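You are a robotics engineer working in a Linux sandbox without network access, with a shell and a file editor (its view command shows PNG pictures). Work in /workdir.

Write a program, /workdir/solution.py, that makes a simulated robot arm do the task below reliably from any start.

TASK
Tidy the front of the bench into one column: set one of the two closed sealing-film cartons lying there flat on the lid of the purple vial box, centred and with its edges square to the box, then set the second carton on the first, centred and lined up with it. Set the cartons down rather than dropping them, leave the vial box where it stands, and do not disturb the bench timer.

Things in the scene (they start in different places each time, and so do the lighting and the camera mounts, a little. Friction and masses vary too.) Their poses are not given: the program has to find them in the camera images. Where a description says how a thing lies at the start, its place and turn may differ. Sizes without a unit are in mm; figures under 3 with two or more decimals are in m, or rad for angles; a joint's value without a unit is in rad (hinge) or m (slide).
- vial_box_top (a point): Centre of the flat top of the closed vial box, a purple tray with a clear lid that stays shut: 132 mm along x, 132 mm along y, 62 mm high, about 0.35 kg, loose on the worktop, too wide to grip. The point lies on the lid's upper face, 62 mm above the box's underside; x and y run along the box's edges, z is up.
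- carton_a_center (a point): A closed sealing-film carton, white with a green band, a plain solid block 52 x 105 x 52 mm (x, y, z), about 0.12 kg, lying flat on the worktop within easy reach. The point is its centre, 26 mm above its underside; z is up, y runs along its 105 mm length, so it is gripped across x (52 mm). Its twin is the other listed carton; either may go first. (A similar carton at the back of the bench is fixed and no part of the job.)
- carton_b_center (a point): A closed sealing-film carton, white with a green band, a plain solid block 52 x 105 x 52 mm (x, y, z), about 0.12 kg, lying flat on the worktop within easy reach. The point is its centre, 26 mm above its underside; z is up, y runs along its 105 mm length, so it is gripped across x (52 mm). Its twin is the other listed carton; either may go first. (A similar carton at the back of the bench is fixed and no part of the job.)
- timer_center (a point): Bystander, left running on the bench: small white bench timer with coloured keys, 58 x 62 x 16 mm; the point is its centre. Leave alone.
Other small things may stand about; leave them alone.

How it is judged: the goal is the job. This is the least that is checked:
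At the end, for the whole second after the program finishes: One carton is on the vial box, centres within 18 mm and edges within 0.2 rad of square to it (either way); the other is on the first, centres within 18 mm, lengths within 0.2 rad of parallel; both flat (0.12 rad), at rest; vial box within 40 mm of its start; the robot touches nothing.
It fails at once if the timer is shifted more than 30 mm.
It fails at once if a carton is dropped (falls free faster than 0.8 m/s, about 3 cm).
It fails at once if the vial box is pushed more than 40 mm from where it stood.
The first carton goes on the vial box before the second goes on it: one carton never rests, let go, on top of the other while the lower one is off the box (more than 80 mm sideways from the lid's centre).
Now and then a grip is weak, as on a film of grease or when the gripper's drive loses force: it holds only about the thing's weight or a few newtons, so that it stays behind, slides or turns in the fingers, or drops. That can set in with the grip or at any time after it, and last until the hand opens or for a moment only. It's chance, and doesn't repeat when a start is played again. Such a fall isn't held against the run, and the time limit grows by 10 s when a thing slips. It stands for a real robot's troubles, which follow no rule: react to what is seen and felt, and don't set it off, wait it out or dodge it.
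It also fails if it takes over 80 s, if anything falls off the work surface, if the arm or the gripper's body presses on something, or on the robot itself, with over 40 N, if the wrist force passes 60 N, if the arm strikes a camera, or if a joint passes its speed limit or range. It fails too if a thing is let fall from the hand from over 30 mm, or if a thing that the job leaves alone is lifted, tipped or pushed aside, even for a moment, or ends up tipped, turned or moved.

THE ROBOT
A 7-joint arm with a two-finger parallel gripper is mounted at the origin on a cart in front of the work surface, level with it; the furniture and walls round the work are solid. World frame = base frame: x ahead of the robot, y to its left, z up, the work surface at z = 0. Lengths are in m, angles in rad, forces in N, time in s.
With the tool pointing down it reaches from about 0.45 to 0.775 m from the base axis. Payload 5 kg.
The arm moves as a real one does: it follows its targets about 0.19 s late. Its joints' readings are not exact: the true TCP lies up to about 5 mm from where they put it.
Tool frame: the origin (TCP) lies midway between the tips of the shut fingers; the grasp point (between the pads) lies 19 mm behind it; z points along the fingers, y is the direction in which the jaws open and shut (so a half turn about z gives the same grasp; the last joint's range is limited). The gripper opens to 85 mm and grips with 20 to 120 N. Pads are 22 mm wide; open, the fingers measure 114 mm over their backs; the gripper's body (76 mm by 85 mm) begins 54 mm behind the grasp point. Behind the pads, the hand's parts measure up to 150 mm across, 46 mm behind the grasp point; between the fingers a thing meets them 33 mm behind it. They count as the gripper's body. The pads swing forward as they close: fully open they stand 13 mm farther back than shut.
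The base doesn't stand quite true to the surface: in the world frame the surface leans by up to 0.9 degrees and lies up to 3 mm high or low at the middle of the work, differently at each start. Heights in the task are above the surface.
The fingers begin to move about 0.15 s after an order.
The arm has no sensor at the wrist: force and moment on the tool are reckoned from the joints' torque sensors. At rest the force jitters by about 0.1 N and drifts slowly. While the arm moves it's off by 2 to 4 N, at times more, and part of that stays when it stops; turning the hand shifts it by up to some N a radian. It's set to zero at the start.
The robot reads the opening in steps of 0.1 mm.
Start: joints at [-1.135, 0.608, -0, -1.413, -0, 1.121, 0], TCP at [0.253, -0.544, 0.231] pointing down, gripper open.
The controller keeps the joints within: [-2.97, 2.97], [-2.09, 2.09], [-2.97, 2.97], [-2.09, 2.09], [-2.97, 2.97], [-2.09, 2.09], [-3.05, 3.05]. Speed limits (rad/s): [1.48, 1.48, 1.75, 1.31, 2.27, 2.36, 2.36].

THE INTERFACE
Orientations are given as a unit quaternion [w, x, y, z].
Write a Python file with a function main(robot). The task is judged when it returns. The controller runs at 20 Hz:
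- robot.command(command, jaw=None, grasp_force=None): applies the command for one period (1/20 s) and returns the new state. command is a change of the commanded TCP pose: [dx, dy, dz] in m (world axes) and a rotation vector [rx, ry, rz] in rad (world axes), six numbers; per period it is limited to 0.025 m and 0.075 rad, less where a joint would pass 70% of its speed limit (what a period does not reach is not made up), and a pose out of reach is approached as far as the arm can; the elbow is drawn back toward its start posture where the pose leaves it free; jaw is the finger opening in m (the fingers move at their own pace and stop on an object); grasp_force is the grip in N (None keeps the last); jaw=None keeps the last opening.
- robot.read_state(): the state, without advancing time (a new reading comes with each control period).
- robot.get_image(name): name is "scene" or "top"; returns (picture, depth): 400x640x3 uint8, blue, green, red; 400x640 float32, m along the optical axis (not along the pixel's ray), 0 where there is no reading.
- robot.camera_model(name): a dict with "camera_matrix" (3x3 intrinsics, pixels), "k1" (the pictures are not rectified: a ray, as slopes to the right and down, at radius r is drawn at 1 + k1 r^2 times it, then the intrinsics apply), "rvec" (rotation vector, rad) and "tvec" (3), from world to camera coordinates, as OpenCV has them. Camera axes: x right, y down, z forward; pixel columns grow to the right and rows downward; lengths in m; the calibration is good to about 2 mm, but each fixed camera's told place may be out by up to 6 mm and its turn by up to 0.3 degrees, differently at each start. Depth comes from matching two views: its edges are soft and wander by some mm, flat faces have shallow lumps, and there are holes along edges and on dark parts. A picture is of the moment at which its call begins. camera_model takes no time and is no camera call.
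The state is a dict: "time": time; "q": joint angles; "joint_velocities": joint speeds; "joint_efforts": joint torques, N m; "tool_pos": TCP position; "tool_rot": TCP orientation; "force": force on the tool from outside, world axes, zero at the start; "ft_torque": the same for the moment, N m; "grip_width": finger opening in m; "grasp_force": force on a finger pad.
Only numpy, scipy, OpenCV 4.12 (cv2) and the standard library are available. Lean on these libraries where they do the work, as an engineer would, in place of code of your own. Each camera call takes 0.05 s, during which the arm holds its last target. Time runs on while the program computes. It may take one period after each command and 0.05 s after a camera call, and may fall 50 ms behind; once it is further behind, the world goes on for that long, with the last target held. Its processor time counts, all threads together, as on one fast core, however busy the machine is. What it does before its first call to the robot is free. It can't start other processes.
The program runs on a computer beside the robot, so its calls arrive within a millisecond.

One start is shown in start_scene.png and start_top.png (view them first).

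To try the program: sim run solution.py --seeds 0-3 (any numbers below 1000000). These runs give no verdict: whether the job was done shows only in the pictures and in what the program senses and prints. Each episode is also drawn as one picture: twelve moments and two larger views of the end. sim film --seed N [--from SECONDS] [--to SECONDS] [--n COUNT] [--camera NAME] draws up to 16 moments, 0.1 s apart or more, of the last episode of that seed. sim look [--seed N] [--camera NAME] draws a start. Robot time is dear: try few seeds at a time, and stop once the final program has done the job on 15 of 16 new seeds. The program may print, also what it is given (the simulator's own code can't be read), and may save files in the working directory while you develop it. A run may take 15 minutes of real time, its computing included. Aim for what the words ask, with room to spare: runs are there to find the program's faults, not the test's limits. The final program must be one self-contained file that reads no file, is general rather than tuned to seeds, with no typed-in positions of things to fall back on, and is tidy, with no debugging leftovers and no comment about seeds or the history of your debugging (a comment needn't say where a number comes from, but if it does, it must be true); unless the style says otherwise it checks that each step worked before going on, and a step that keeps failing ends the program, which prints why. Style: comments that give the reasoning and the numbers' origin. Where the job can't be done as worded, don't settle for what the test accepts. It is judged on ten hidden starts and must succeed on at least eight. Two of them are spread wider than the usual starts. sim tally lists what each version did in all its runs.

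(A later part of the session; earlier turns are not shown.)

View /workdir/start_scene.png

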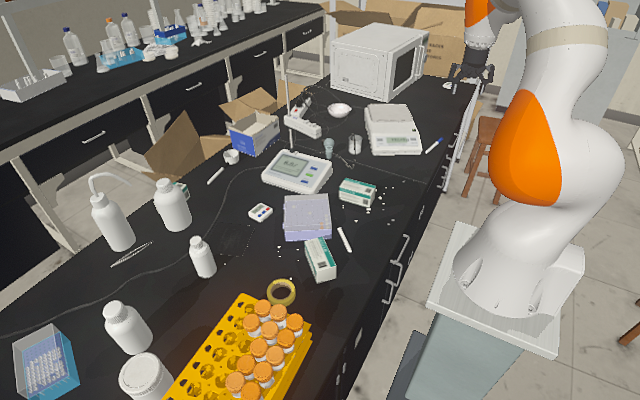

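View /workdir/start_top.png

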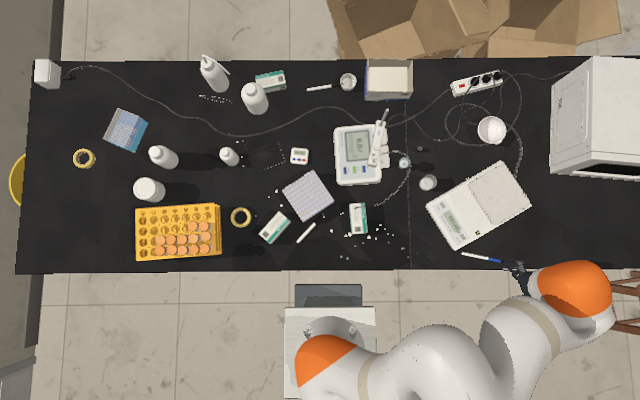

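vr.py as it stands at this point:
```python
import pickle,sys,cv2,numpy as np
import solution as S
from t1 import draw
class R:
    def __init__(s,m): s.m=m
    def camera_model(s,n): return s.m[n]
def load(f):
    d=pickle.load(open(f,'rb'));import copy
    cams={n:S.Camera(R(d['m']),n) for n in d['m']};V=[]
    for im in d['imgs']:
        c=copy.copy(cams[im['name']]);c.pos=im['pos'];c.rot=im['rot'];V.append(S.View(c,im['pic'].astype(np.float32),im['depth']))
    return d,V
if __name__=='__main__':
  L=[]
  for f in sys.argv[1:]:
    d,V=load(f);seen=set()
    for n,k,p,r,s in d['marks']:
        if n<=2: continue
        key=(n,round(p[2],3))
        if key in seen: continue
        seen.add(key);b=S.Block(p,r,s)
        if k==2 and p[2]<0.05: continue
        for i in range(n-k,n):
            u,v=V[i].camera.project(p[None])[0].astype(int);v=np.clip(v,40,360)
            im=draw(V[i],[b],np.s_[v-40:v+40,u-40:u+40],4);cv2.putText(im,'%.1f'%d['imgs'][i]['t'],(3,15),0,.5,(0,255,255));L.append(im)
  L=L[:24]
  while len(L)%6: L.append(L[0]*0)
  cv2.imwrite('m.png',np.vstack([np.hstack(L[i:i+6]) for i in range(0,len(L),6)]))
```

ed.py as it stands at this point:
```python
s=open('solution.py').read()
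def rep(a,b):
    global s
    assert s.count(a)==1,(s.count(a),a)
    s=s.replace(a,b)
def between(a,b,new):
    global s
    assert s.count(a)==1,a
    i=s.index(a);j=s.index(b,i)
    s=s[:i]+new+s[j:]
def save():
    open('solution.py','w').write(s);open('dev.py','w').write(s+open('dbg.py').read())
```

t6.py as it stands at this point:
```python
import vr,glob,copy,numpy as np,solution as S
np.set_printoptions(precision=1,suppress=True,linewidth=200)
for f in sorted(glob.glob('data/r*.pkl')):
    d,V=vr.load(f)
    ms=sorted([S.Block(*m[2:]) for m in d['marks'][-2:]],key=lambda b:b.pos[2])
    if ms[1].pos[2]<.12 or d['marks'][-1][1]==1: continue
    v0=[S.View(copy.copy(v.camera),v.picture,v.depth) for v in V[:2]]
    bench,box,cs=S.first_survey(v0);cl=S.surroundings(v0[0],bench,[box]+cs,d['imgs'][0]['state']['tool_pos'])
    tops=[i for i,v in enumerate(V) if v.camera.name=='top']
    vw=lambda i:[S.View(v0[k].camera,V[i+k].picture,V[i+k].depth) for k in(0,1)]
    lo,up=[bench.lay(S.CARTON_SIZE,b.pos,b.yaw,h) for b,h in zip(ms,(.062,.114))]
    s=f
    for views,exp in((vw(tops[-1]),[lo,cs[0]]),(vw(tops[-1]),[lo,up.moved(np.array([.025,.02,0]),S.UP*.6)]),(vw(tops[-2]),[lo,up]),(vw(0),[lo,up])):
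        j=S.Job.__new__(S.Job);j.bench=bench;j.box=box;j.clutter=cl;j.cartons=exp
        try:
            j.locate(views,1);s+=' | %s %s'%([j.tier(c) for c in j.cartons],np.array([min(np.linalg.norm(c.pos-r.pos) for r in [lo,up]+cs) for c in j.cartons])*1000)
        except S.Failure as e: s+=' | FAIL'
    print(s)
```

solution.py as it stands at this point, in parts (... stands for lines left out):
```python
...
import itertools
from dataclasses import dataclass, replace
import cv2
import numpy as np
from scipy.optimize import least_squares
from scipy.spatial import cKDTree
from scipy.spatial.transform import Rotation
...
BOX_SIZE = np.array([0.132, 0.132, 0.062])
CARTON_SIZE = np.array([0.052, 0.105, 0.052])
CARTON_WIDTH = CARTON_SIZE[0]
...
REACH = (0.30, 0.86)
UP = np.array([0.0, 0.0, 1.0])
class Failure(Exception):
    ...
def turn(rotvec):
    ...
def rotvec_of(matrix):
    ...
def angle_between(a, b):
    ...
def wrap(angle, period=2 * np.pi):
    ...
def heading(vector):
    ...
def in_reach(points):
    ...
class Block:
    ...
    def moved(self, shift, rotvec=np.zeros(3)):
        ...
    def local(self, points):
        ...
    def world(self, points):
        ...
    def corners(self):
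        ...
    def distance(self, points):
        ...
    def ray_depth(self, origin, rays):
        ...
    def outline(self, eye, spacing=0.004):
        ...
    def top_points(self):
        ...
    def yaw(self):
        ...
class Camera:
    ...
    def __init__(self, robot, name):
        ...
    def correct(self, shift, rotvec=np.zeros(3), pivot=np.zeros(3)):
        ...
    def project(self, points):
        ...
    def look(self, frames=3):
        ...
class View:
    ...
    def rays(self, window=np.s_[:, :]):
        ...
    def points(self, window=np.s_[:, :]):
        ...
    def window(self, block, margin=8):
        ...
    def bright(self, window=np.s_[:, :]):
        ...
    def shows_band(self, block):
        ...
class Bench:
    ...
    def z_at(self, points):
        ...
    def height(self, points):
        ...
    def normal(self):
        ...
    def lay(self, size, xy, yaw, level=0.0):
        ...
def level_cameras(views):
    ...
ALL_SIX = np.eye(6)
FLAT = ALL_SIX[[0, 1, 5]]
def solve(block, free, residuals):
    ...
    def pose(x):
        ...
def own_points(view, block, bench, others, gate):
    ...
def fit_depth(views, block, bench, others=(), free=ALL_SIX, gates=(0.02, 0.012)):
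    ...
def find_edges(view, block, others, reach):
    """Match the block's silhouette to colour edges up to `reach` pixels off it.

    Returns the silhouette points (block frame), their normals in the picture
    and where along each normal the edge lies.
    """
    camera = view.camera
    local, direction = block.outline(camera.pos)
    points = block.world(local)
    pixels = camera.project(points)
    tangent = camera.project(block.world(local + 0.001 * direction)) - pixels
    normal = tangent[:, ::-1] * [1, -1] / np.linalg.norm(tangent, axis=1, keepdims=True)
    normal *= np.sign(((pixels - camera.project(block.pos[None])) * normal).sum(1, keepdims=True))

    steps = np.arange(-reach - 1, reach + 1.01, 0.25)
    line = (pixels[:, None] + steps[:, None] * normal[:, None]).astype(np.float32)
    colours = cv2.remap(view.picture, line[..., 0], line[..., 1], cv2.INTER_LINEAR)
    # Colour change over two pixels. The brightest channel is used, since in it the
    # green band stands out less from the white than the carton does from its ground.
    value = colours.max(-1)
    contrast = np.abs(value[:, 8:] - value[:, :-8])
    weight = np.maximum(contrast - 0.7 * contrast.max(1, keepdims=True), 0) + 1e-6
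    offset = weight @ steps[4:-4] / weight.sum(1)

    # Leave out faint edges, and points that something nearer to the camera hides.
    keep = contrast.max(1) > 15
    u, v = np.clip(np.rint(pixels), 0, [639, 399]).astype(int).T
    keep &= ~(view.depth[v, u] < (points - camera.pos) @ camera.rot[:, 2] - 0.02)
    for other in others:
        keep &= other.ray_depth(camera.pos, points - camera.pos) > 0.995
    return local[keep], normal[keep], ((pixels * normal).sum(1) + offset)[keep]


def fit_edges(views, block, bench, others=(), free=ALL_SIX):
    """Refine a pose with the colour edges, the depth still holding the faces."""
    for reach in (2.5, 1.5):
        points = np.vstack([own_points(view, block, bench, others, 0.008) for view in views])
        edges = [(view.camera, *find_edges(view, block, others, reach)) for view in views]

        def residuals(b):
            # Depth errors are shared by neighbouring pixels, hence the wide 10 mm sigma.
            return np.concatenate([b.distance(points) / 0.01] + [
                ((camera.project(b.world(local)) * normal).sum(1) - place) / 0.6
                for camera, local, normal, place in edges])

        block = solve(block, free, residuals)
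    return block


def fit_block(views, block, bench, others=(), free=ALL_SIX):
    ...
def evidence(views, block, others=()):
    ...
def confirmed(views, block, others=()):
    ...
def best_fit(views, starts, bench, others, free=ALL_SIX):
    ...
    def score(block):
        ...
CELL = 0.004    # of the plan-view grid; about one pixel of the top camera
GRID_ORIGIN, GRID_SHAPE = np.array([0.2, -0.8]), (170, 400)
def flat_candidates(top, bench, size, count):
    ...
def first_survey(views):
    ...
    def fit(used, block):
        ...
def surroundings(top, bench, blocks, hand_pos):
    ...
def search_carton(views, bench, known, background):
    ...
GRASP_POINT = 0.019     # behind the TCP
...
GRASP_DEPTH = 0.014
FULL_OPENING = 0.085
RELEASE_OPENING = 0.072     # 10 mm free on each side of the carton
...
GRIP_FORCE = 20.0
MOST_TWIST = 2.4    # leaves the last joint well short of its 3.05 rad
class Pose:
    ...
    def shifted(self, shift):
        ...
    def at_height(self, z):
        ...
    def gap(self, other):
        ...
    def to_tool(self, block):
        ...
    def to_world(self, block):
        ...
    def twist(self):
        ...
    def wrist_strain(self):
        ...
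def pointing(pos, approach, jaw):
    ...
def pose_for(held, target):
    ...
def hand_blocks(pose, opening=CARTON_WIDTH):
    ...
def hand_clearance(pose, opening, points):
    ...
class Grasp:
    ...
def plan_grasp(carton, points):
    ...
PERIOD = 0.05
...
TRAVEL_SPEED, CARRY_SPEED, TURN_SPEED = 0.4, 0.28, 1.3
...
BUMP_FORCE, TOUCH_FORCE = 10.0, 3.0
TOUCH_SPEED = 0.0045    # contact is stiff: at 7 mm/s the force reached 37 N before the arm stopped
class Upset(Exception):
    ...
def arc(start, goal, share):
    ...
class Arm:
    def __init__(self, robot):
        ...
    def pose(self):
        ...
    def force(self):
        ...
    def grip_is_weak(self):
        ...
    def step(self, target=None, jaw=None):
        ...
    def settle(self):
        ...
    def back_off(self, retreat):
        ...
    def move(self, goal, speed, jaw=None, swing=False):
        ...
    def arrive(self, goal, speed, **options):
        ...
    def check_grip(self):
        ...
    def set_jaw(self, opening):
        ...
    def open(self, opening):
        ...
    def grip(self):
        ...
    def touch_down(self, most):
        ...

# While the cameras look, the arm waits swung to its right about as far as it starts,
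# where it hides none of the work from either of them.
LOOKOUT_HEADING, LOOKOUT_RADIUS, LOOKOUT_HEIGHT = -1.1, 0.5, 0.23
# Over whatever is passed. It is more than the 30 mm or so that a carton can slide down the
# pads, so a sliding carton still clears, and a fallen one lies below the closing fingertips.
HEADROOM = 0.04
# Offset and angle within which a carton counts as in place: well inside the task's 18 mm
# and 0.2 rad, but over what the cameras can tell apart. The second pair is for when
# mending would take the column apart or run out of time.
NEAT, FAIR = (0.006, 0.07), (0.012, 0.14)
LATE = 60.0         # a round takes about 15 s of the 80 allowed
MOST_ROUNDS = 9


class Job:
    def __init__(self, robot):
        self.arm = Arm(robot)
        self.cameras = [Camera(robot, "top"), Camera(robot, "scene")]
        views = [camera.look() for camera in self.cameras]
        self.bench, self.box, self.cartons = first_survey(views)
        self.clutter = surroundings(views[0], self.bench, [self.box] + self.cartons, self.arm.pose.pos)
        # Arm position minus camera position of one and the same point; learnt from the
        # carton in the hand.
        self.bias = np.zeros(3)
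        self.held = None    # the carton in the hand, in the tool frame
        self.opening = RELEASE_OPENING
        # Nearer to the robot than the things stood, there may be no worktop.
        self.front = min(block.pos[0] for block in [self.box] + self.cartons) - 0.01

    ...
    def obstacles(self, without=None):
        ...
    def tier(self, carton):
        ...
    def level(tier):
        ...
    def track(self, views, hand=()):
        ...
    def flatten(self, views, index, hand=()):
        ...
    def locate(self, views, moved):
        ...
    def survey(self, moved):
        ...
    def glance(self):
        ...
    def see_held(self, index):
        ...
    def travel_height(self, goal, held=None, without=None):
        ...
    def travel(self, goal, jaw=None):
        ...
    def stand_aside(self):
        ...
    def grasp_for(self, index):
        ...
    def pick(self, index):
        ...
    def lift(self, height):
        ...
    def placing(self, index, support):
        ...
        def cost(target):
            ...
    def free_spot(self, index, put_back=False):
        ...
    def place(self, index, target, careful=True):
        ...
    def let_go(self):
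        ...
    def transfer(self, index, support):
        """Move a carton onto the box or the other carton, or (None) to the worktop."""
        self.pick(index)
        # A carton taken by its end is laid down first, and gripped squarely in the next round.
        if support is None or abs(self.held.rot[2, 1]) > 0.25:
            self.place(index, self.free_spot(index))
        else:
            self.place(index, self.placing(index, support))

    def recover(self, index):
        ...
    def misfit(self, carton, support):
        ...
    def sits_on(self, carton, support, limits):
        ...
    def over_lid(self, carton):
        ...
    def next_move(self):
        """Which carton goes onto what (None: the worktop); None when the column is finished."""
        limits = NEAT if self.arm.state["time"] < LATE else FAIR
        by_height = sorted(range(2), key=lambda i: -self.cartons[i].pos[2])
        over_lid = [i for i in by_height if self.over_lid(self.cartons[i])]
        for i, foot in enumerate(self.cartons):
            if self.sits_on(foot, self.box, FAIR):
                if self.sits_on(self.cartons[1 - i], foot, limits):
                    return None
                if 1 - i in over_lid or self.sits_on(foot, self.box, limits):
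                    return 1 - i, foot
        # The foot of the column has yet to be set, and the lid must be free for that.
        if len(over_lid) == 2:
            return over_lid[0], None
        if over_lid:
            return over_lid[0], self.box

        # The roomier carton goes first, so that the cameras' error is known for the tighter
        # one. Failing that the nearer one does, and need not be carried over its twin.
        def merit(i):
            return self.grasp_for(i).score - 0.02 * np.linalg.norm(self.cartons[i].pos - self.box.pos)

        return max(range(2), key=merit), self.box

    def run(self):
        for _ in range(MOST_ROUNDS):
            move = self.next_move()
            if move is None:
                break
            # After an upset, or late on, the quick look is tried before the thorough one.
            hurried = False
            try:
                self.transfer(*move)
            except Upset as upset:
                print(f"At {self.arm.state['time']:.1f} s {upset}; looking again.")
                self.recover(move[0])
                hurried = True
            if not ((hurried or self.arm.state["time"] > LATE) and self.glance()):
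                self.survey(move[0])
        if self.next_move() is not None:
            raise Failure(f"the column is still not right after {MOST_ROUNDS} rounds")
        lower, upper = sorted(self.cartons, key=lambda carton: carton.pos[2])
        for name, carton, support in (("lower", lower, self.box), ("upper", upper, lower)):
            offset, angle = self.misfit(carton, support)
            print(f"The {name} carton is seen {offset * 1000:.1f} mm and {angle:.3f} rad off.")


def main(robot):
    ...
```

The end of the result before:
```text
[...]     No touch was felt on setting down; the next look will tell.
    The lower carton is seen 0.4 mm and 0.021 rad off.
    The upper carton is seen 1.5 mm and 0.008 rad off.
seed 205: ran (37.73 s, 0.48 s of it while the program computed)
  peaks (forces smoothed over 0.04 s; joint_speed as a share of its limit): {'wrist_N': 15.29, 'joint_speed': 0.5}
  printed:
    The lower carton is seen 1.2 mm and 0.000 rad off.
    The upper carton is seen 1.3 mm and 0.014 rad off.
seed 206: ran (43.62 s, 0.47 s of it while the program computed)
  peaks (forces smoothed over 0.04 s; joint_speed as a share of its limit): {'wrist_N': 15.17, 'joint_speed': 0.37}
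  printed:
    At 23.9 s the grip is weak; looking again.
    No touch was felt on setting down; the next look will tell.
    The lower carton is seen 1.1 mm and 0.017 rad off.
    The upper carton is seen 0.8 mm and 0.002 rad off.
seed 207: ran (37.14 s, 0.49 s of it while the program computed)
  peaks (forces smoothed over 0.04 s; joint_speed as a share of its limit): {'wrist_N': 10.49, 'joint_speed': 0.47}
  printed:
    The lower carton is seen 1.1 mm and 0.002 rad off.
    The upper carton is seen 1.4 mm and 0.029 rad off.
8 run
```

```bash
cd /workdir; sim film --seed 200 --from 6 --to 51 --n 16 --camera scene; ls pics | grep 200
```

View /workdir/pics/part_200_0.png

```text
picture: /workdir/pics/part_1_200.png
film_57_200.png
part_1_200.png
```

```text
The path /workdir/pics/part_200_0.png does not exist. Please provide a valid path.
```

View /workdir/pics/part_1_200.png

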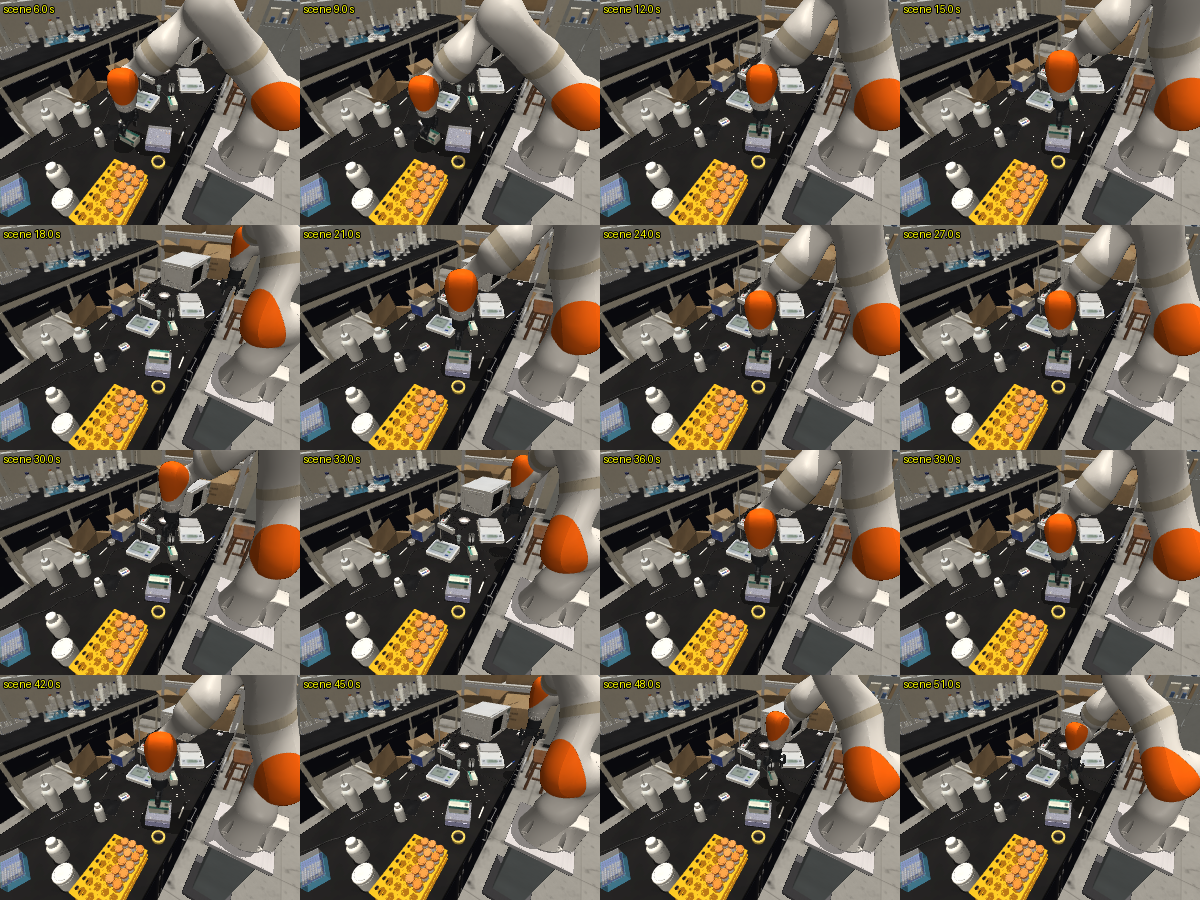

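```bash
cd /workdir; sim run dev.py --seeds 200 | grep -v drawn; python3 vr.py $(ls -t data/r*.pkl | head -1)
```

View /workdir/m.png

```text
seed 200: ran (46.23 s, 0.68 s of it while the program computed)
  peaks (forces smoothed over 0.04 s; joint_speed as a share of its limit): {'wrist_N': 16.31, 'joint_speed': 0.6}
  printed:
    data/l0.55974.txt
    0.7 __init__  B([416.1 145.6  32. ] [-66.8   0.7  -0.6]) B([562.3 221.3  28.9] [-91.1   0.9  -0.3]) B([ 495.8 -191.8   30.1] [39.3 -0.8 -0.5])ev 0.93/0.04 0.89/0.01 0.89/0.02
    9.1 see_held  B([-0.7  0.  -7.4] [-90.   0. 180.]) bias [ 0.1  4.3 -0. ] ev 0.99/0.00 0.99/0.00
    9.1 pick  w 51.7 f 21.1
    11.2 see_held  B([-0.5  0.  -7.8] [-90.   0. 180.]) bias [ 0.5  3.3 -0. ] ev 0.91/0.01 0.91/0.01
    13.8 touch_down True [417.  149.   81.9] F [-0.4 -1.2  2.2]
    18.6 survey  B([416.1 145.7  32. ] [-66.8   0.7  -0.6]) B([421.6 146.7  89.1] [-67.1   0.7  -0.6]) B([ 495.9 -191.7   30.2] [39.4 -0.8 -0.5])ev 0.91/0.05 0.89/0.01
    At 24.4 s the grip is weak; looking again.
    24.6 see_held  B([-5.9  0.  -7.3] [ -90.    0. -180.]) bias [ 0.2  4.  -0. ] ev 0.97/0.01 0.97/0.01
    26.4 touch_down False [422.1 150.2  76. ] F [-0.  -0.9  1.5]
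    No touch was felt on setting down; the next look will tell.
    27.9 glance True B([416.2 143.9  89.1] [-67.1   0.7  -0.6]) B([ 495.7 -191.    30.2] [39.7 -0.8 -0.5])ev 0.98/0.00 0.74/0.00
    34.2 see_held  B([ 0.2 -0.  -7.8] [-90.   0. 180.]) bias [3.1 6.4 0. ] ev 0.97/0.00 0.97/0.00
    34.2 pick  w 51.6 f 21.1
    37.5 see_held  B([ 1.6 -0.  -4.6] [-90.   0. 180.]) bias [3.9 4.6 0. ] ev 0.91/0.02 0.91/0.02
    40.4 touch_down True [418.7 148.1 136.1] F [-1.6 -0.5  3.4]
    44.9 survey  B([416.2 145.8  32. ] [-66.8   0.7  -0.6]) B([416.  144.3  89.1] [-67.1   0.7  -0.6]) B([415.9 145.5 141.1] [-68.    0.7  -0.6])ev 0.93/0.02 1.00/0.00
    The lower carton is seen 1.9 mm and 0.006 rad off.
    The upper carton is seen 1.1 mm and 0.015 rad off.
    data/r0.55974.pkl
1 run
```

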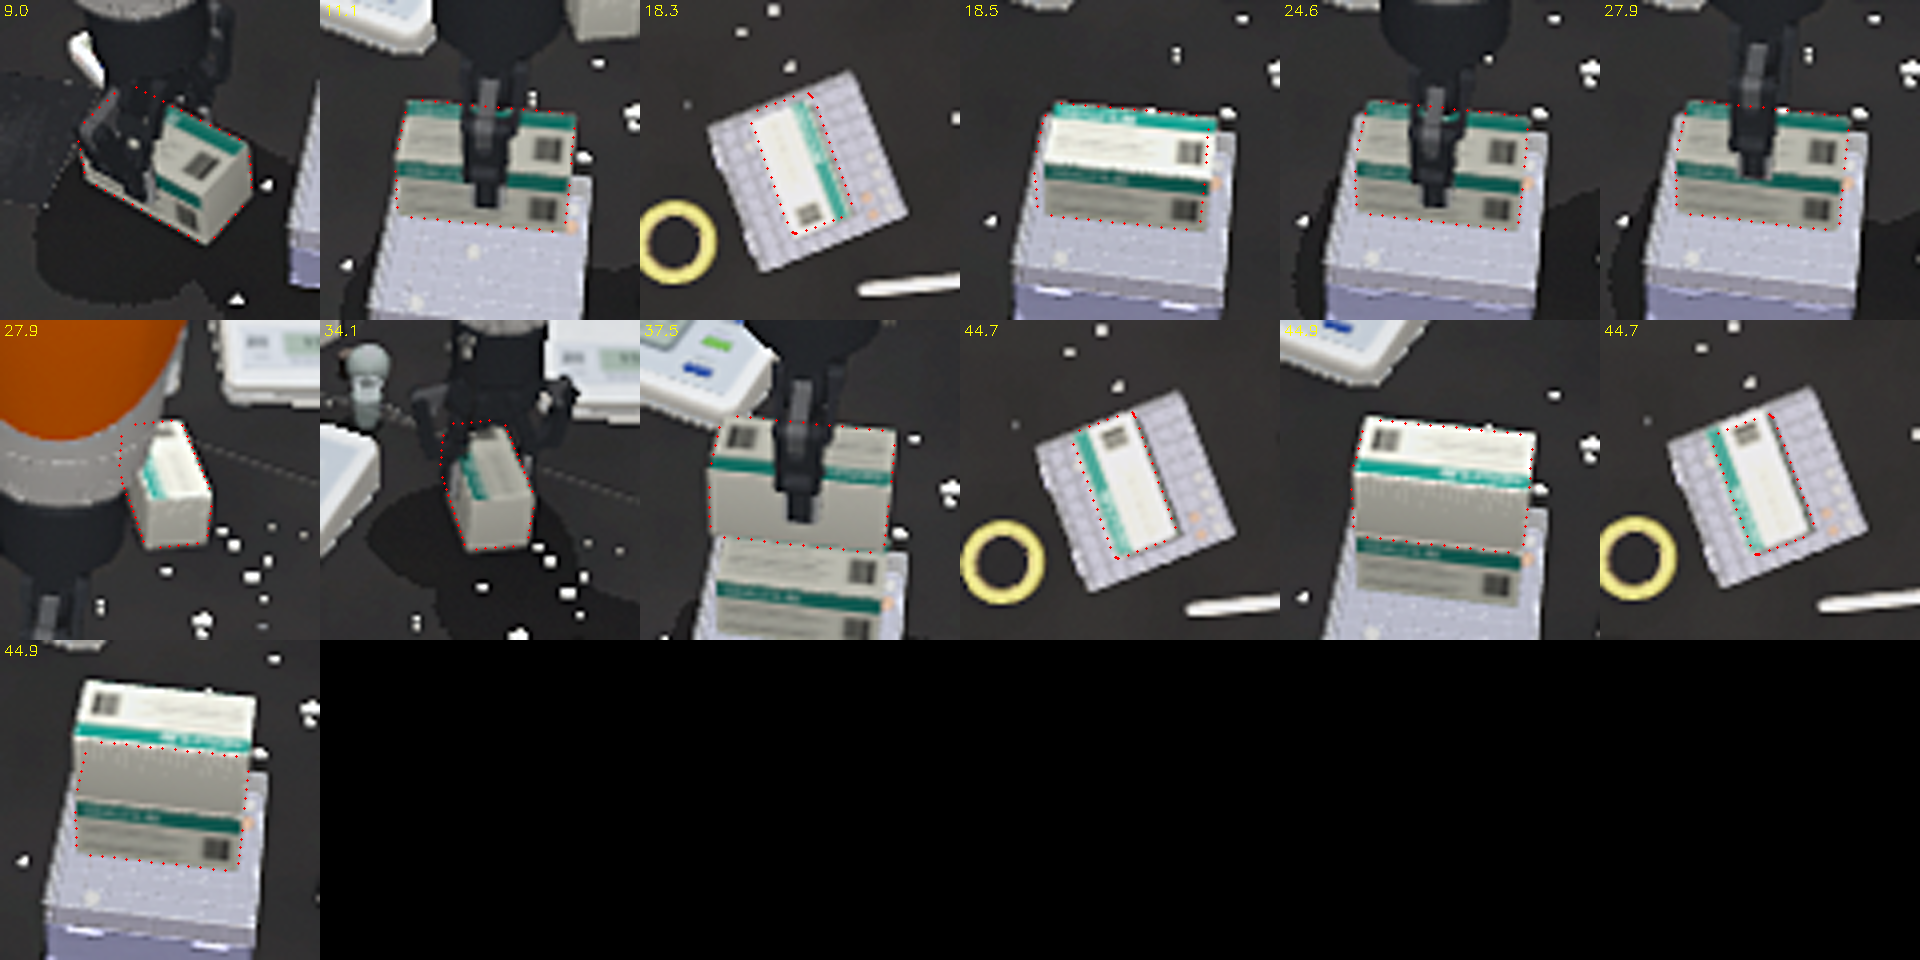

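```bash
cd /workdir; cat > t7.py <<'E'
import vr,glob,copy,numpy as np,solution as S,types,sys
np.set_printoptions(precision=1,suppress=True,linewidth=220)
src=open('solution.py').read()
def mk(*reps):
    s=src
    for a,b in reps:
        assert a in s,a; s=s.replace(a,b)
    M=types.ModuleType('M');sys.modules['M']=M;exec(s,M.__dict__);return M
RIM=("""points - camera.pos) > 0.995
""","""points - camera.pos) > 0.995
        rim = other.world(other.outline(camera.pos)[0])
        rim = rim[block.ray_depth(camera.pos, rim - camera.pos) > 1]
        if len(rim): keep &= cKDTree(camera.project(rim)).query(pixels)[0] > reach + 1
""")
RIMB=(RIM[0],RIM[1].replace("if len(rim)","if other.size[0]>.1 and len(rim)"))
SAT=("weight = np.maximum(contrast - 0.7 * contrast.max(1, keepdims=True), 0) + 1e-6","sc = np.sqrt(contrast)*np.exp(-0.5*(steps[4:-4]/reach)**2); weight = np.maximum(sc - 0.85 * sc.max(1, keepdims=True), 0) + 1e-6")
CHR=("    contrast = np.abs(value[:, 8:] - value[:, :-8])\n","    ch = (colours[...,0]-colours[...,1]); contrast = np.hypot(value[:, 8:] - value[:, :-8], 3*(ch[:, 8:] - ch[:, :-8]))\n")
IT=("for reach in (2.5, 1.5):","for reach in (2.5, 2.0, 1.5):")
VAR=dict(base=mk(),rim=mk(RIM),rimb=mk(RIMB),sat=mk(SAT),rimb_sat=mk(RIMB,SAT),rimb_it=mk(RIMB,IT),rimb_chr=mk(RIMB,CHR),rim_it=mk(RIM,IT))
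res={k:[] for k in VAR}
for f in sorted(glob.glob('data/r*.pkl')):
    d,V=vr.load(f)
    ms=sorted([S.Block(*m[2:]) for m in d['marks'][-2:]],key=lambda b:b.pos[2])
    if ms[1].pos[2]<.12 or d['marks'][-1][1]==1: continue
    v0=[S.View(copy.copy(v.camera),v.picture,v.depth) for v in V[:2]]
    bench,box,cs=S.first_survey(v0)
    tops=[i for i,v in enumerate(V) if v.camera.name=='top']
    vw=lambda i:[S.View(v0[k].camera,V[i+k].picture,V[i+k].depth) for k in(0,1)]
    for k,M in VAR.items():
        rng=np.random.default_rng(0);row=[]
        for stack in (0,1):
            out=[]
            for t in range(5):
                lo,up=[bench.lay(S.CARTON_SIZE,box.pos+rng.normal(size=3)*.003,b.yaw+rng.normal()*.02,h) for b,h in zip(ms,(.062,.114))]
                j=M.Job.__new__(M.Job);j.bench=bench;j.box=box;j.cartons=[lo,up if stack else cs[0]]
                j.track(vw(tops[-1 if stack else -2]))
                out.append([j.misfit(j.cartons[0],box)[0],j.misfit(j.cartons[1],j.cartons[0])[0]*stack])
            row+=list(np.max(out,0)*1000)
        res[k].append(row)
for k,r in res.items():
    r=np.array(r);print(k)
    for c in(0,2,3): print('   ',r[:,c],'mean %.2f'%r[:,c].mean())
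E
OMP_NUM_THREADS=1 python3 t7.py
```

```text
base
    [1.7 4.6 2.  0.6 2.3 0.1 3.2 0.5 1.2 2.4 2.1 1.8 6.5 0.6] mean 2.11
    [1.5 3.  1.  1.  1.8 0.5 1.5 0.7 0.6 2.  1.6 1.7 6.5 1. ] mean 1.74
    [2.1 4.4 0.5 1.7 3.1 3.1 3.2 1.8 0.8 3.5 4.5 2.2 5.  1.4] mean 2.67
rim
    [1.9 4.3 1.8 0.5 2.1 0.4 2.6 0.5 1.1 2.4 2.4 1.8 2.2 0.6] mean 1.76
    [1.  3.  1.2 0.8 1.5 0.9 1.9 0.4 0.6 1.9 1.8 1.5 2.2 1.4] mean 1.43
    [1.9 3.9 1.2 1.2 3.1 3.4 2.5 1.5 0.5 3.  3.9 2.3 0.8 2.7] mean 2.28
rimb
    [1.9 4.3 1.8 0.5 2.1 0.4 2.6 0.5 1.1 2.5 2.4 1.8 2.2 0.6] mean 1.76
    [1.6 3.1 0.9 1.  1.8 0.5 1.6 0.5 0.6 2.  1.7 1.7 1.9 0.7] mean 1.40
    [2.  4.3 0.9 1.4 3.1 3.3 3.5 1.1 0.6 3.  4.3 2.2 1.1 1.5] mean 2.31
sat
    [1.8 4.6 2.1 0.8 2.4 1.  3.2 0.7 1.1 2.3 2.2 1.9 5.4 0.4] mean 2.13
    [1.7 3.  1.1 1.  1.9 0.6 1.5 0.9 0.7 2.4 1.6 1.8 6.9 0.9] mean 1.87
    [2.  4.8 0.5 1.8 3.2 3.1 3.4 1.4 1.  3.5 4.  2.3 5.5 1.6] mean 2.72
rimb_sat
    [2.1 4.4 1.8 0.9 2.2 1.  2.8 0.7 0.9 2.3 2.3 1.9 2.1 0.5] mean 1.85
    [1.8 3.2 0.9 1.  1.8 0.6 1.5 0.5 0.7 2.4 1.8 1.7 2.8 0.8] mean 1.54
    [2.1 4.5 1.  1.3 3.1 3.2 3.6 1.1 0.8 2.7 3.9 2.2 1.3 1.9] mean 2.34
rimb_it
    [1.9 4.3 1.8 0.6 2.1 0.4 2.6 0.6 1.1 2.4 2.2 1.8 2.1 0.6] mean 1.76
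    [1.6 3.1 0.9 1.1 1.8 0.5 1.5 0.5 0.6 2.  1.5 1.7 1.9 0.7] mean 1.39
    [2.  4.4 0.9 1.4 3.1 3.2 3.5 1.2 0.7 3.  4.2 2.2 1.  1.5] mean 2.31
rimb_chr
    [2.  4.2 1.5 0.4 2.3 1.5 1.9 1.  0.7 2.4 1.9 1.8 0.9 0.7] mean 1.66
    [1.7 3.1 1.2 0.3 1.7 1.  1.6 0.4 0.4 2.4 1.7 1.6 1.9 0.7] mean 1.42
    [1.8 4.6 0.9 1.1 2.5 1.8 2.8 1.7 1.3 2.2 3.9 2.3 0.4 1.9] mean 2.06
rim_it
    [1.9 4.3 1.8 0.6 2.1 0.4 2.6 0.6 1.1 2.5 2.2 1.8 2.1 0.6] mean 1.76
    [1.  3.  1.2 0.8 1.5 0.9 1.9 0.4 0.7 1.9 1.8 1.5 2.2 1.4] mean 1.43
    [1.9 3.9 1.2 1.3 3.2 3.3 2.5 1.4 0.4 3.1 4.  2.3 0.7 2.8] mean 2.27
```

```bash
cd /workdir; python3 - <<'E'
from ed import *
rep("""points - camera.pos) > 0.995
""","""points - camera.pos) > 0.995
        # Another block's outline close by, like the lid's rim, would be taken for this one's.
        rim = other.world(other.outline(camera.pos)[0])
        rim = rim[block.ray_depth(camera.pos, rim - camera.pos) > 1]
        if len(rim):
            keep &= cKDTree(camera.project(rim)).query(pixels)[0] > reach + 1
""")
between("# Offset and angle within which","MOST_ROUNDS",'''# Offset and angle within which a carton counts as in place, both well inside the task's
# 18 mm and 0.2 rad. One that is fair but not neat is set again, but only once and only
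# early on, since a round takes some 15 s of the 80 allowed.
NEAT, FAIR = (0.006, 0.07), (0.012, 0.14)
EARLY, LATE = 40.0, 60.0
''')
rep("""        limits = NEAT if self.arm.state["time"] < LATE else FAIR
""","""        limits = NEAT if self.arm.state["time"] < EARLY and not self.touched_up else FAIR
""")
rep("""        self.opening = RELEASE_OPENING
""","""        self.opening = RELEASE_OPENING
        self.touched_up = False
""")
rep("""        self.pick(index)
        # A carton taken""","""        if support is not None and self.sits_on(self.cartons[index], support, FAIR):
            print("A carton is a little out of line; setting it again.")
            self.touched_up = True
        self.pick(index)
        # A carton taken""")
save()
E
OMP_NUM_THREADS=1 python3 t6.py | grep -c FAIL; OMP_NUM_THREADS=1 python3 t3.py | head -14 | cut -c1-90; sim run solution.py --seeds 300-307 | grep -v drawn
```

```text
0
data/g0_871.pkl ['0.1', '0.2', '0.3', '0.1']
data/g1_870.pkl ['0.1', '0.4', '0.2', '0.1']
data/h0.5335.pkl ['0.6', '0.4', '0.3', '0.2']
data/h0.5353.pkl ['0.1', '0.3', '0.1', '0.2']
data/h0.5354.pkl ['0.1', '0.3', '0.4', '0.1']
data/h0.5396.pkl ['0.1', '0.3', '0.1', '0.1']
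data/h0.5398.pkl ['0.1', '0.3', '0.1', '0.1']
data/h0.5452.pkl ['0.2', '0.4', '0.2', '0.2']
data/h0.5485.pkl ['0.1', '0.2', '0.2', '0.2']
data/h0.5550.pkl ['0.2', '0.2', '0.1', '0.0']
data/h0.5598.pkl ['0.7', '0.3', '0.2', '0.4']
flat
[[ 0.9  1.5  0.9  0.7  1.   0.4  1.1  0.8  0.3  0.9  0.3  0.7  1.   0.5
   0.7  1.   1.4  1.6  0.6  1.2  0.4  0.3]
seed 300: ran (36.37 s, 0.47 s of it while the program computed)
  peaks (forces smoothed over 0.04 s; joint_speed as a share of its limit): {'wrist_N': 9.59, 'joint_speed': 0.56}
  printed:
    The lower carton is seen 1.7 mm and 0.020 rad off.
    The upper carton is seen 2.8 mm and 0.013 rad off.
seed 301: ran (38.6 s, 0.5 s of it while the program computed)
  peaks (forces smoothed over 0.04 s; joint_speed as a share of its limit): {'wrist_N': 9.29, 'joint_speed': 0.45}
  printed:
    The lower carton is seen 1.1 mm and 0.003 rad off.
    The upper carton is seen 0.3 mm and 0.000 rad off.
seed 302: ran (35.81 s, 0.46 s of it while the program computed)
  peaks (forces smoothed over 0.04 s; joint_speed as a share of its limit): {'wrist_N': 12.04, 'joint_speed': 0.46}
  printed:
    The lower carton is seen 1.4 mm and 0.009 rad off.
    The upper carton is seen 2.1 mm and 0.039 rad off.
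seed 303: ran (39.93 s, 0.47 s of it while the program computed)
  peaks (forces smoothed over 0.04 s; joint_speed as a share of its limit): {'wrist_N': 8.54, 'joint_speed': 0.61}
  printed:
    The lower carton is seen 0.9 mm and 0.011 rad off.
    The upper carton is seen 2.2 mm and 0.024 rad off.
seed 304: ran (36.48 s, 0.53 s of it while the program computed)
  peaks (forces smoothed over 0.04 s; joint_speed as a share of its limit): {'wrist_N': 18.04, 'joint_speed': 0.44}
  printed:
    The lower carton is seen 1.2 mm and 0.020 rad off.
    The upper carton is seen 2.1 mm and 0.046 rad off.
seed 305: ran (43.08 s, 0.57 s of it while the program computed)
  peaks (forces smoothed over 0.04 s; joint_speed as a share of its limit): {'wrist_N': 13.55, 'joint_speed': 0.42}
  printed:
    At 8.0 s the grip is weak; looking again.
    No touch was felt on setting down; the next look will tell.
    The lower carton is seen 1.0 mm and 0.006 rad off.
    The upper carton is seen 0.9 mm and 0.004 rad off.
seed 306: ran (40.18 s, 0.47 s of it while the program computed)
  peaks (forces smoothed over 0.04 s; joint_speed as a share of its limit): {'wrist_N': 7.62, 'joint_speed': 0.57}
  printed:
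    The lower carton is seen 0.7 mm and 0.010 rad off.
    The upper carton is seen 1.6 mm and 0.030 rad off.
seed 307: ran (35.58 s, 0.43 s of it while the program computed)
  peaks (forces smoothed over 0.04 s; joint_speed as a share of its limit): {'wrist_N': 15.0, 'joint_speed': 0.45}
  printed:
    The lower carton is seen 1.2 mm and 0.006 rad off.
    The upper carton is seen 0.4 mm and 0.019 rad off.
8 run
```

```bash
cd /workdir; sim run solution.py --seeds 308-315 | grep -v drawn; python3 - <<'E'
import cv2,glob,numpy as np
L=[]
for s in range(300,316):
    f=max(glob.glob('pics/film_*_%d.png'%s));im=cv2.imread(f)
    st=cv2.resize(im[90:180,85:200],(230,180),interpolation=cv2.INTER_CUBIC)
    a=np.hstack([st,im[855:1035,770:1000]]);cv2.putText(a,str(s),(3,15),0,.5,(0,255,255));L.append(a)
cv2.imwrite('m.png',np.clip(1.3*np.vstack([np.hstack(L[i:i+4]) for i in range(0,16,4)]),0,255).astype(np.uint8))
E
sim tally; sed -n '1,/^# -* the hand/p' solution.py | sed -n '225,420p'
```

View /workdir/m.png

```text
seed 308: ran (34.28 s, 0.53 s of it while the program computed)
  peaks (forces smoothed over 0.04 s; joint_speed as a share of its limit): {'wrist_N': 19.41, 'joint_speed': 0.43}
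  printed:
    The lower carton is seen 1.4 mm and 0.007 rad off.
    The upper carton is seen 3.2 mm and 0.038 rad off.
seed 309: ran (36.2 s, 0.5 s of it while the program computed)
  peaks (forces smoothed over 0.04 s; joint_speed as a share of its limit): {'wrist_N': 9.0, 'joint_speed': 0.51}
  printed:
    The lower carton is seen 0.9 mm and 0.015 rad off.
    The upper carton is seen 1.0 mm and 0.016 rad off.
seed 310: ran (43.11 s, 0.56 s of it while the program computed)
  peaks (forces smoothed over 0.04 s; joint_speed as a share of its limit): {'wrist_N': 12.81, 'joint_speed': 0.61}
  printed:
    At 6.9 s the grip is weak; looking again.
    No touch was felt on setting down; the next look will tell.
    The lower carton is seen 1.1 mm and 0.020 rad off.
    The upper carton is seen 3.3 mm and 0.021 rad off.
seed 311: ran (49.1 s, 0.6 s of it while the program computed)
  peaks (forces smoothed over 0.04 s; joint_speed as a share of its limit): {'wrist_N': 15.04, 'joint_speed': 0.5}
  printed:
    A carton is a little out of line; setting it again.
    The lower carton is seen 4.7 mm and 0.034 rad off.
    The upper carton is seen 6.8 mm and 0.010 rad off.
seed 312: ran (37.83 s, 0.53 s of it while the program computed)
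  peaks (forces smoothed over 0.04 s; joint_speed as a share of its limit): {'wrist_N': 13.9, 'joint_speed': 0.51}
  printed:
    The lower carton is seen 2.4 mm and 0.023 rad off.
    The upper carton is seen 1.0 mm and 0.003 rad off.
seed 313: ran (36.62 s, 0.52 s of it while the program computed)
  peaks (forces smoothed over 0.04 s; joint_speed as a share of its limit): {'wrist_N': 14.06, 'joint_speed': 0.48}
  printed:
    The lower carton is seen 1.3 mm and 0.010 rad off.
    The upper carton is seen 1.0 mm and 0.007 rad off.
seed 314: ran (35.53 s, 0.53 s of it while the program computed)
  peaks (forces smoothed over 0.04 s; joint_speed as a share of its limit): {'wrist_N': 18.48, 'joint_speed': 0.49}
  printed:
    The lower carton is seen 0.3 mm and 0.001 rad off.
    The upper carton is seen 1.6 mm and 0.000 rad off.
seed 315: ran (38.32 s, 0.47 s of it while the program computed)
  peaks (forces smoothed over 0.04 s; joint_speed as a share of its limit): {'wrist_N': 7.89, 'joint_speed': 0.69}
  printed:
    The lower carton is seen 0.6 mm and 0.010 rad off.
    The upper carton is seen 2.3 mm and 0.014 rad off.
8 run
versions 1-3: 14 runs
version 4, dev.py: 1 runs, on seeds 0; peak wrist force 30 N, highest fall 1 mm, largest shift of a thing to be left alone 0 mm
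version 5, dev.py: 4 runs, on seeds 0-3; peak wrist force 34 N, highest fall 0 mm, largest shift of a thing to be left alone 0 mm
version 6, dev.py: 8 runs, on seeds 4-11; peak wrist force 20 N, highest fall 0 mm, largest shift of a thing to be left alone 0 mm
version 7, st_stand.py: 1 runs, on seeds 7; peak wrist force 11 N, highest fall 0 mm, largest shift of a thing to be left alone 0 mm
version 8, st_lean.py: 1 runs, on seeds 10; peak wrist force 8 N, highest fall 0 mm, largest shift of a thing to be left alone 0 mm
version 9, st_lid.py: 1 runs, on seeds 9; peak wrist force 19 N, highest fall 0 mm, largest shift of a thing to be left alone 0 mm
version 10, st_stand.py: 1 runs, on seeds 11; peak wrist force 27 N, highest fall 0 mm, largest shift of a thing to be left alone 0 mm
version 11, solution.py: 16 runs, on seeds 100-115; peak wrist force 22 N, highest fall 0 mm, largest shift of a thing to be left alone 0 mm
version 12, dev.py: 2 runs, on seeds 108,111; peak wrist force 22 N, highest fall 0 mm, largest shift of a thing to be left alone 0 mm
version 13, solution.py: 8 runs, on seeds 200-207; peak wrist force 26 N, highest fall 0 mm, largest shift of a thing to be left alone 0 mm
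version 14, dev.py: 1 runs, on seeds 200; peak wrist force 16 N, highest fall 0 mm, largest shift of a thing to be left alone 0 mm
version 15, solution.py as it stands: 16 runs, on seeds 300-315; peak wrist force 19 N, highest fall 0 mm, largest shift of a thing to be left alone 0 mm
        if len(points) < 200:
            raise Failure(f"the {view.camera.name} camera does not see the worktop")
        design = np.c_[points[:, :2], np.ones(len(points))]
        planes.append(least_squares(lambda p: design @ p - points[:, 2], np.zeros(3),
                                    loss="cauchy", f_scale=0.003).x)
        middles.append(points.mean(0))
    mean, middle = np.mean(planes, 0), np.mean(middles, 0)
    bench = Bench(mean[:2], mean[2])
    for view, plane in zip(views, planes):
        seen = Bench(plane[:2], plane[2])
        view.camera.correct(UP * (bench.z_at(middle) - seen.z_at(middle)),
                            np.cross(seen.normal, bench.normal), middle)
    return bench


# -------------------------------------------------------------- block fitting

# The motions a fit is free to use, one per row, as (shift, rotation vector).
ALL_SIX = np.eye(6)
FLAT = ALL_SIX[[0, 1, 5]]


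def solve(block, free, residuals):
    """Robust least squares over the free pose parameters; residuals are in sigmas."""
    def pose(x):
        delta = x @ free
        return block.moved(delta[:3], delta[3:])

    # A weak pull to the start keeps what the views do not show from wandering.
    scale = np.where(free[:, :3].any(1), 0.01, 0.2)
    fit = least_squares(lambda x: np.concatenate([residuals(pose(x)), x / scale]),
                        np.zeros(len(free)), x_scale=scale, loss="cauchy", ftol=1e-3, max_nfev=12)
    return pose(fit.x)


def own_points(view, block, bench, others, gate):
    """The light points within gate of the block that nothing else explains better."""
    window = view.window(block)
    points = view.points(window)[view.bright(window)]
    distance = np.abs(block.distance(points))
    keep = (distance < gate) & (bench.height(points) > 0.012)
    for other in others:
        keep &= other.distance(points) > np.maximum(distance, 0.005)
    points = points[keep]
    return points[::1 + len(points) // 500]


def fit_depth(views, block, bench, others=(), free=ALL_SIX, gates=(0.02, 0.012)):
    """Pull the block's surface onto the depth points near it."""
    for gate in gates:
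        points = np.vstack([own_points(view, block, bench, others, gate) for view in views])
        block = solve(block, free, lambda b: b.distance(points) / 0.004)
    return block


def find_edges(view, block, others, reach):
    """Match the block's silhouette to colour edges up to `reach` pixels off it.

    Returns the silhouette points (block frame), their normals in the picture
    and where along each normal the edge lies.
    """
    camera = view.camera
    local, direction = block.outline(camera.pos)
    points = block.world(local)
    pixels = camera.project(points)
    tangent = camera.project(block.world(local + 0.001 * direction)) - pixels
    normal = tangent[:, ::-1] * [1, -1] / np.linalg.norm(tangent, axis=1, keepdims=True)
    normal *= np.sign(((pixels - camera.project(block.pos[None])) * normal).sum(1, keepdims=True))

    steps = np.arange(-reach - 1, reach + 1.01, 0.25)
    line = (pixels[:, None] + steps[:, None] * normal[:, None]).astype(np.float32)
    colours = cv2.remap(view.picture, line[..., 0], line[..., 1], cv2.INTER_LINEAR)
    # Colour change over two pixels. The brightest channel is used, since in it the
    # green band stands out less from the white than the carton does from its ground.
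    value = colours.max(-1)
    contrast = np.abs(value[:, 8:] - value[:, :-8])
    weight = np.maximum(contrast - 0.7 * contrast.max(1, keepdims=True), 0) + 1e-6
    offset = weight @ steps[4:-4] / weight.sum(1)

    # Leave out faint edges, and points that something nearer to the camera hides.
    keep = contrast.max(1) > 15
    u, v = np.clip(np.rint(pixels), 0, [639, 399]).astype(int).T
    keep &= ~(view.depth[v, u] < (points - camera.pos) @ camera.rot[:, 2] - 0.02)
    for other in others:
        keep &= other.ray_depth(camera.pos, points - camera.pos) > 0.995
        # Another block's outline close by, like the lid's rim, would be taken for this one's.
        rim = other.world(other.outline(camera.pos)[0])
        rim = rim[block.ray_depth(camera.pos, rim - camera.pos) > 1]
        if len(rim):
            keep &= cKDTree(camera.project(rim)).query(pixels)[0] > reach + 1
    return local[keep], normal[keep], ((pixels * normal).sum(1) + offset)[keep]


def fit_edges(views, block, bench, others=(), free=ALL_SIX):
    """Refine a pose with the colour edges, the depth still holding the faces."""
    for reach in (2.5, 1.5):
        points = np.vstack([own_points(view, block, bench, others, 0.008) for view in views])
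        edges = [(view.camera, *find_edges(view, block, others, reach)) for view in views]

        def residuals(b):
            # Depth errors are shared by neighbouring pixels, hence the wide 10 mm sigma.
            return np.concatenate([b.distance(points) / 0.01] + [
                ((camera.project(b.world(local)) * normal).sum(1) - place) / 0.6
                for camera, local, normal, place in edges])

        block = solve(block, free, residuals)
    return block


def fit_block(views, block, bench, others=(), free=ALL_SIX):
    return fit_edges(views, fit_depth(views, block, bench, others, free), bench, others, free)


def evidence(views, block, others=()):
    """Of the block's visible pixels: how many the depth meets, passes through, and in all."""
    gaps = []
    for view in views:
        window = view.window(block, 0)
        rays = view.rays(window)
        expected = block.ray_depth(view.camera.pos, rays)
        for other in others:
            expected[other.ray_depth(view.camera.pos, rays) < expected] = np.inf
        # The outermost pixels are left out, as the depth's edges are soft.
        inner = cv2.erode(np.isfinite(expected).astype(np.uint8), np.ones((3, 3)), borderValue=0) > 0
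        gaps.append(view.depth[window][inner] - expected[inner])
    gaps = np.concatenate(gaps)
    return np.sum(np.abs(gaps) < 0.012), np.sum(gaps > 0.018), len(gaps)


def confirmed(views, block, others=()):
    met, passed, total = evidence(views, block, others)
    return met > 0.5 * total and passed < 0.12 * total


def best_fit(views, starts, bench, others, free=ALL_SIX):
    """Fit from several starting poses and refine the one the depth supports best."""
    def score(block):
        met, passed, _ = evidence(views, block, others)
        return met - passed

    fits = [fit_depth(views, start, bench, others, free, (0.04, 0.02, 0.012)) for start in starts]
    return fit_block(views, max(fits, key=score), bench, others, free)


# ------------------------------------------------------------ finding things

CELL = 0.004    # of the plan-view grid; about one pixel of the top camera
GRID_ORIGIN, GRID_SHAPE = np.array([0.2, -0.8]), (170, 400)


def flat_candidates(top, bench, size, count):
    """Best places for a block lying on the worktop, by template matching in plan view."""
    points = top.points()
    points = points[in_reach(points) & top.bright()
                    & (np.abs(bench.height(points) - size[2]) < 0.016)]
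    cells = np.rint((points[:, :2] - GRID_ORIGIN) / CELL).astype(int)
    plan = np.zeros(GRID_SHAPE, np.float32)
    plan[tuple(cells[((cells >= 0) & (cells < GRID_SHAPE)).all(1)].T)] = 1
    plan = cv2.morphologyEx(plan, cv2.MORPH_CLOSE, np.ones((3, 3)))

    # The template wants the top face filled and a 16 mm ring round it empty.
    offsets = np.dstack(np.mgrid[-30:31, -30:31]) * CELL
    yaws = np.arange(0, np.pi, np.pi / 18)
    scores = []
    for yaw in yaws:
        rot = turn(UP * (yaw - np.pi / 2))[:2, :2]
        outside = (np.abs(offsets @ rot) - size[:2] / 2).max(-1)
        face, ring = outside < 0, (outside > 0.002) & (outside < 0.018)
        scores.append(cv2.filter2D(plan, -1, face / face.sum() - ring / ring.sum(),
                                   borderType=cv2.BORDER_CONSTANT))
    best, best_yaw = np.max(scores, 0), yaws[np.argmax(scores, 0)]

    for _ in range(count):
        i, j = np.unravel_index(best.argmax(), best.shape)
        if best[i, j] < 0.45:   # a block standing free scores about 0.9
            return
        yield bench.lay(size, GRID_ORIGIN + CELL * np.array([i, j]), best_yaw[i, j])
        cv2.circle(best, (int(j), int(i)), int(0.045 / CELL), 0, -1)


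def first_survey(views):
    """Find the worktop, the box and both cartons, and bring the cameras into register."""
    top, scene = views
    bench = level_cameras(views)

    boxes = [block for block in flat_candidates(top, bench, BOX_SIZE, 3) if confirmed([top], block)]
    if not boxes:
        raise Failure("the vial box was not found")
    cartons = [block for block in flat_candidates(top, bench, CARTON_SIZE, 6)
               if top.shows_band(block) and boxes[0].distance(block.pos) > 0]
    if len(cartons) < 2:
        raise Failure(f"found {len(cartons)} of the two cartons")
    blocks = [boxes[0]] + cartons[:2]

    def fit(used, block):
        others = [other for other in blocks if np.linalg.norm(other.pos - block.pos) > 0.04]
```

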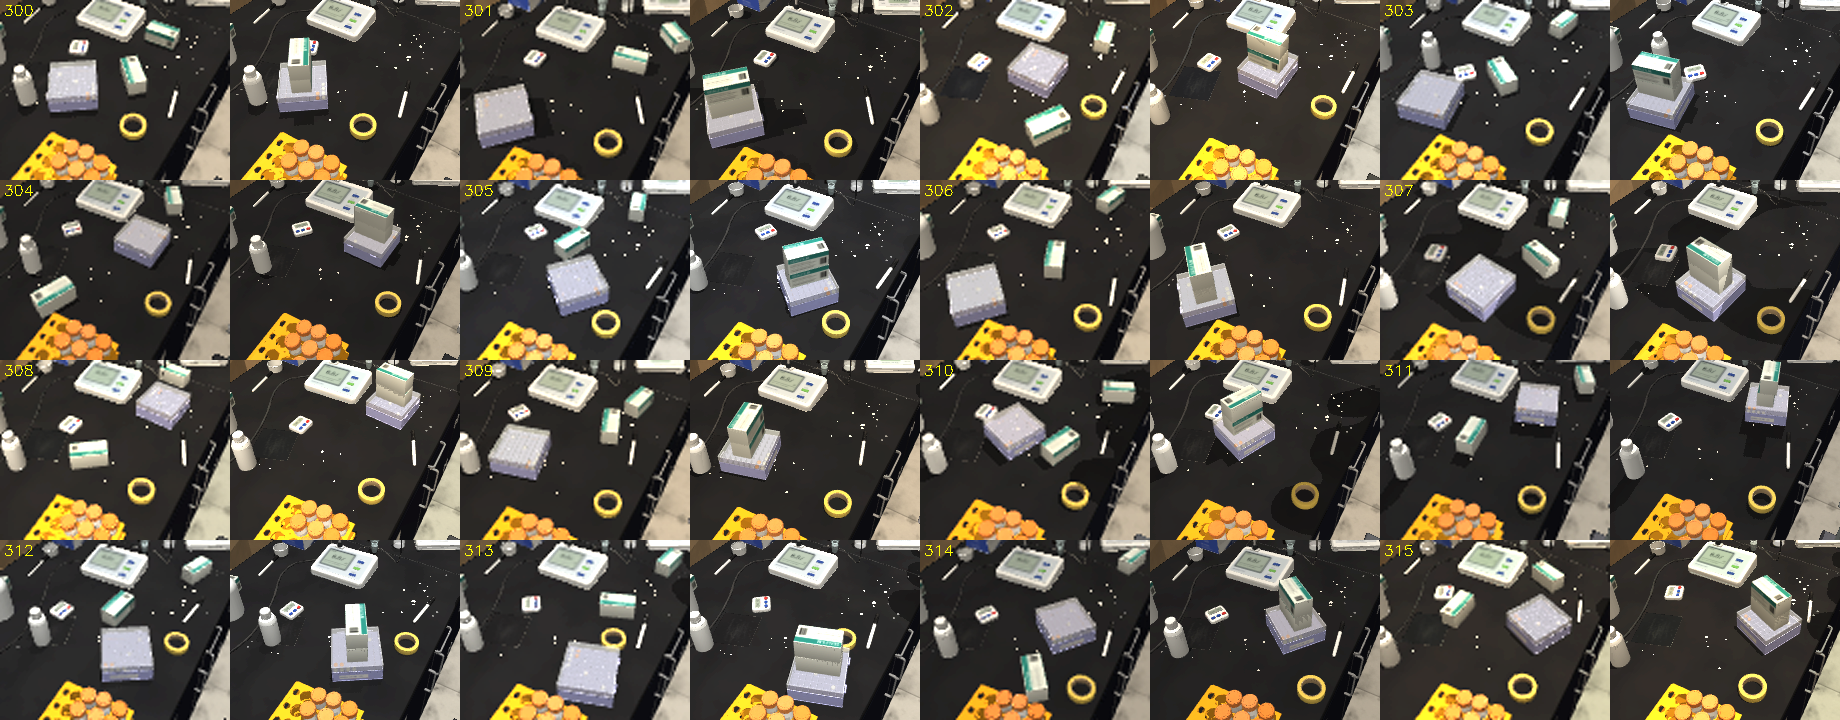

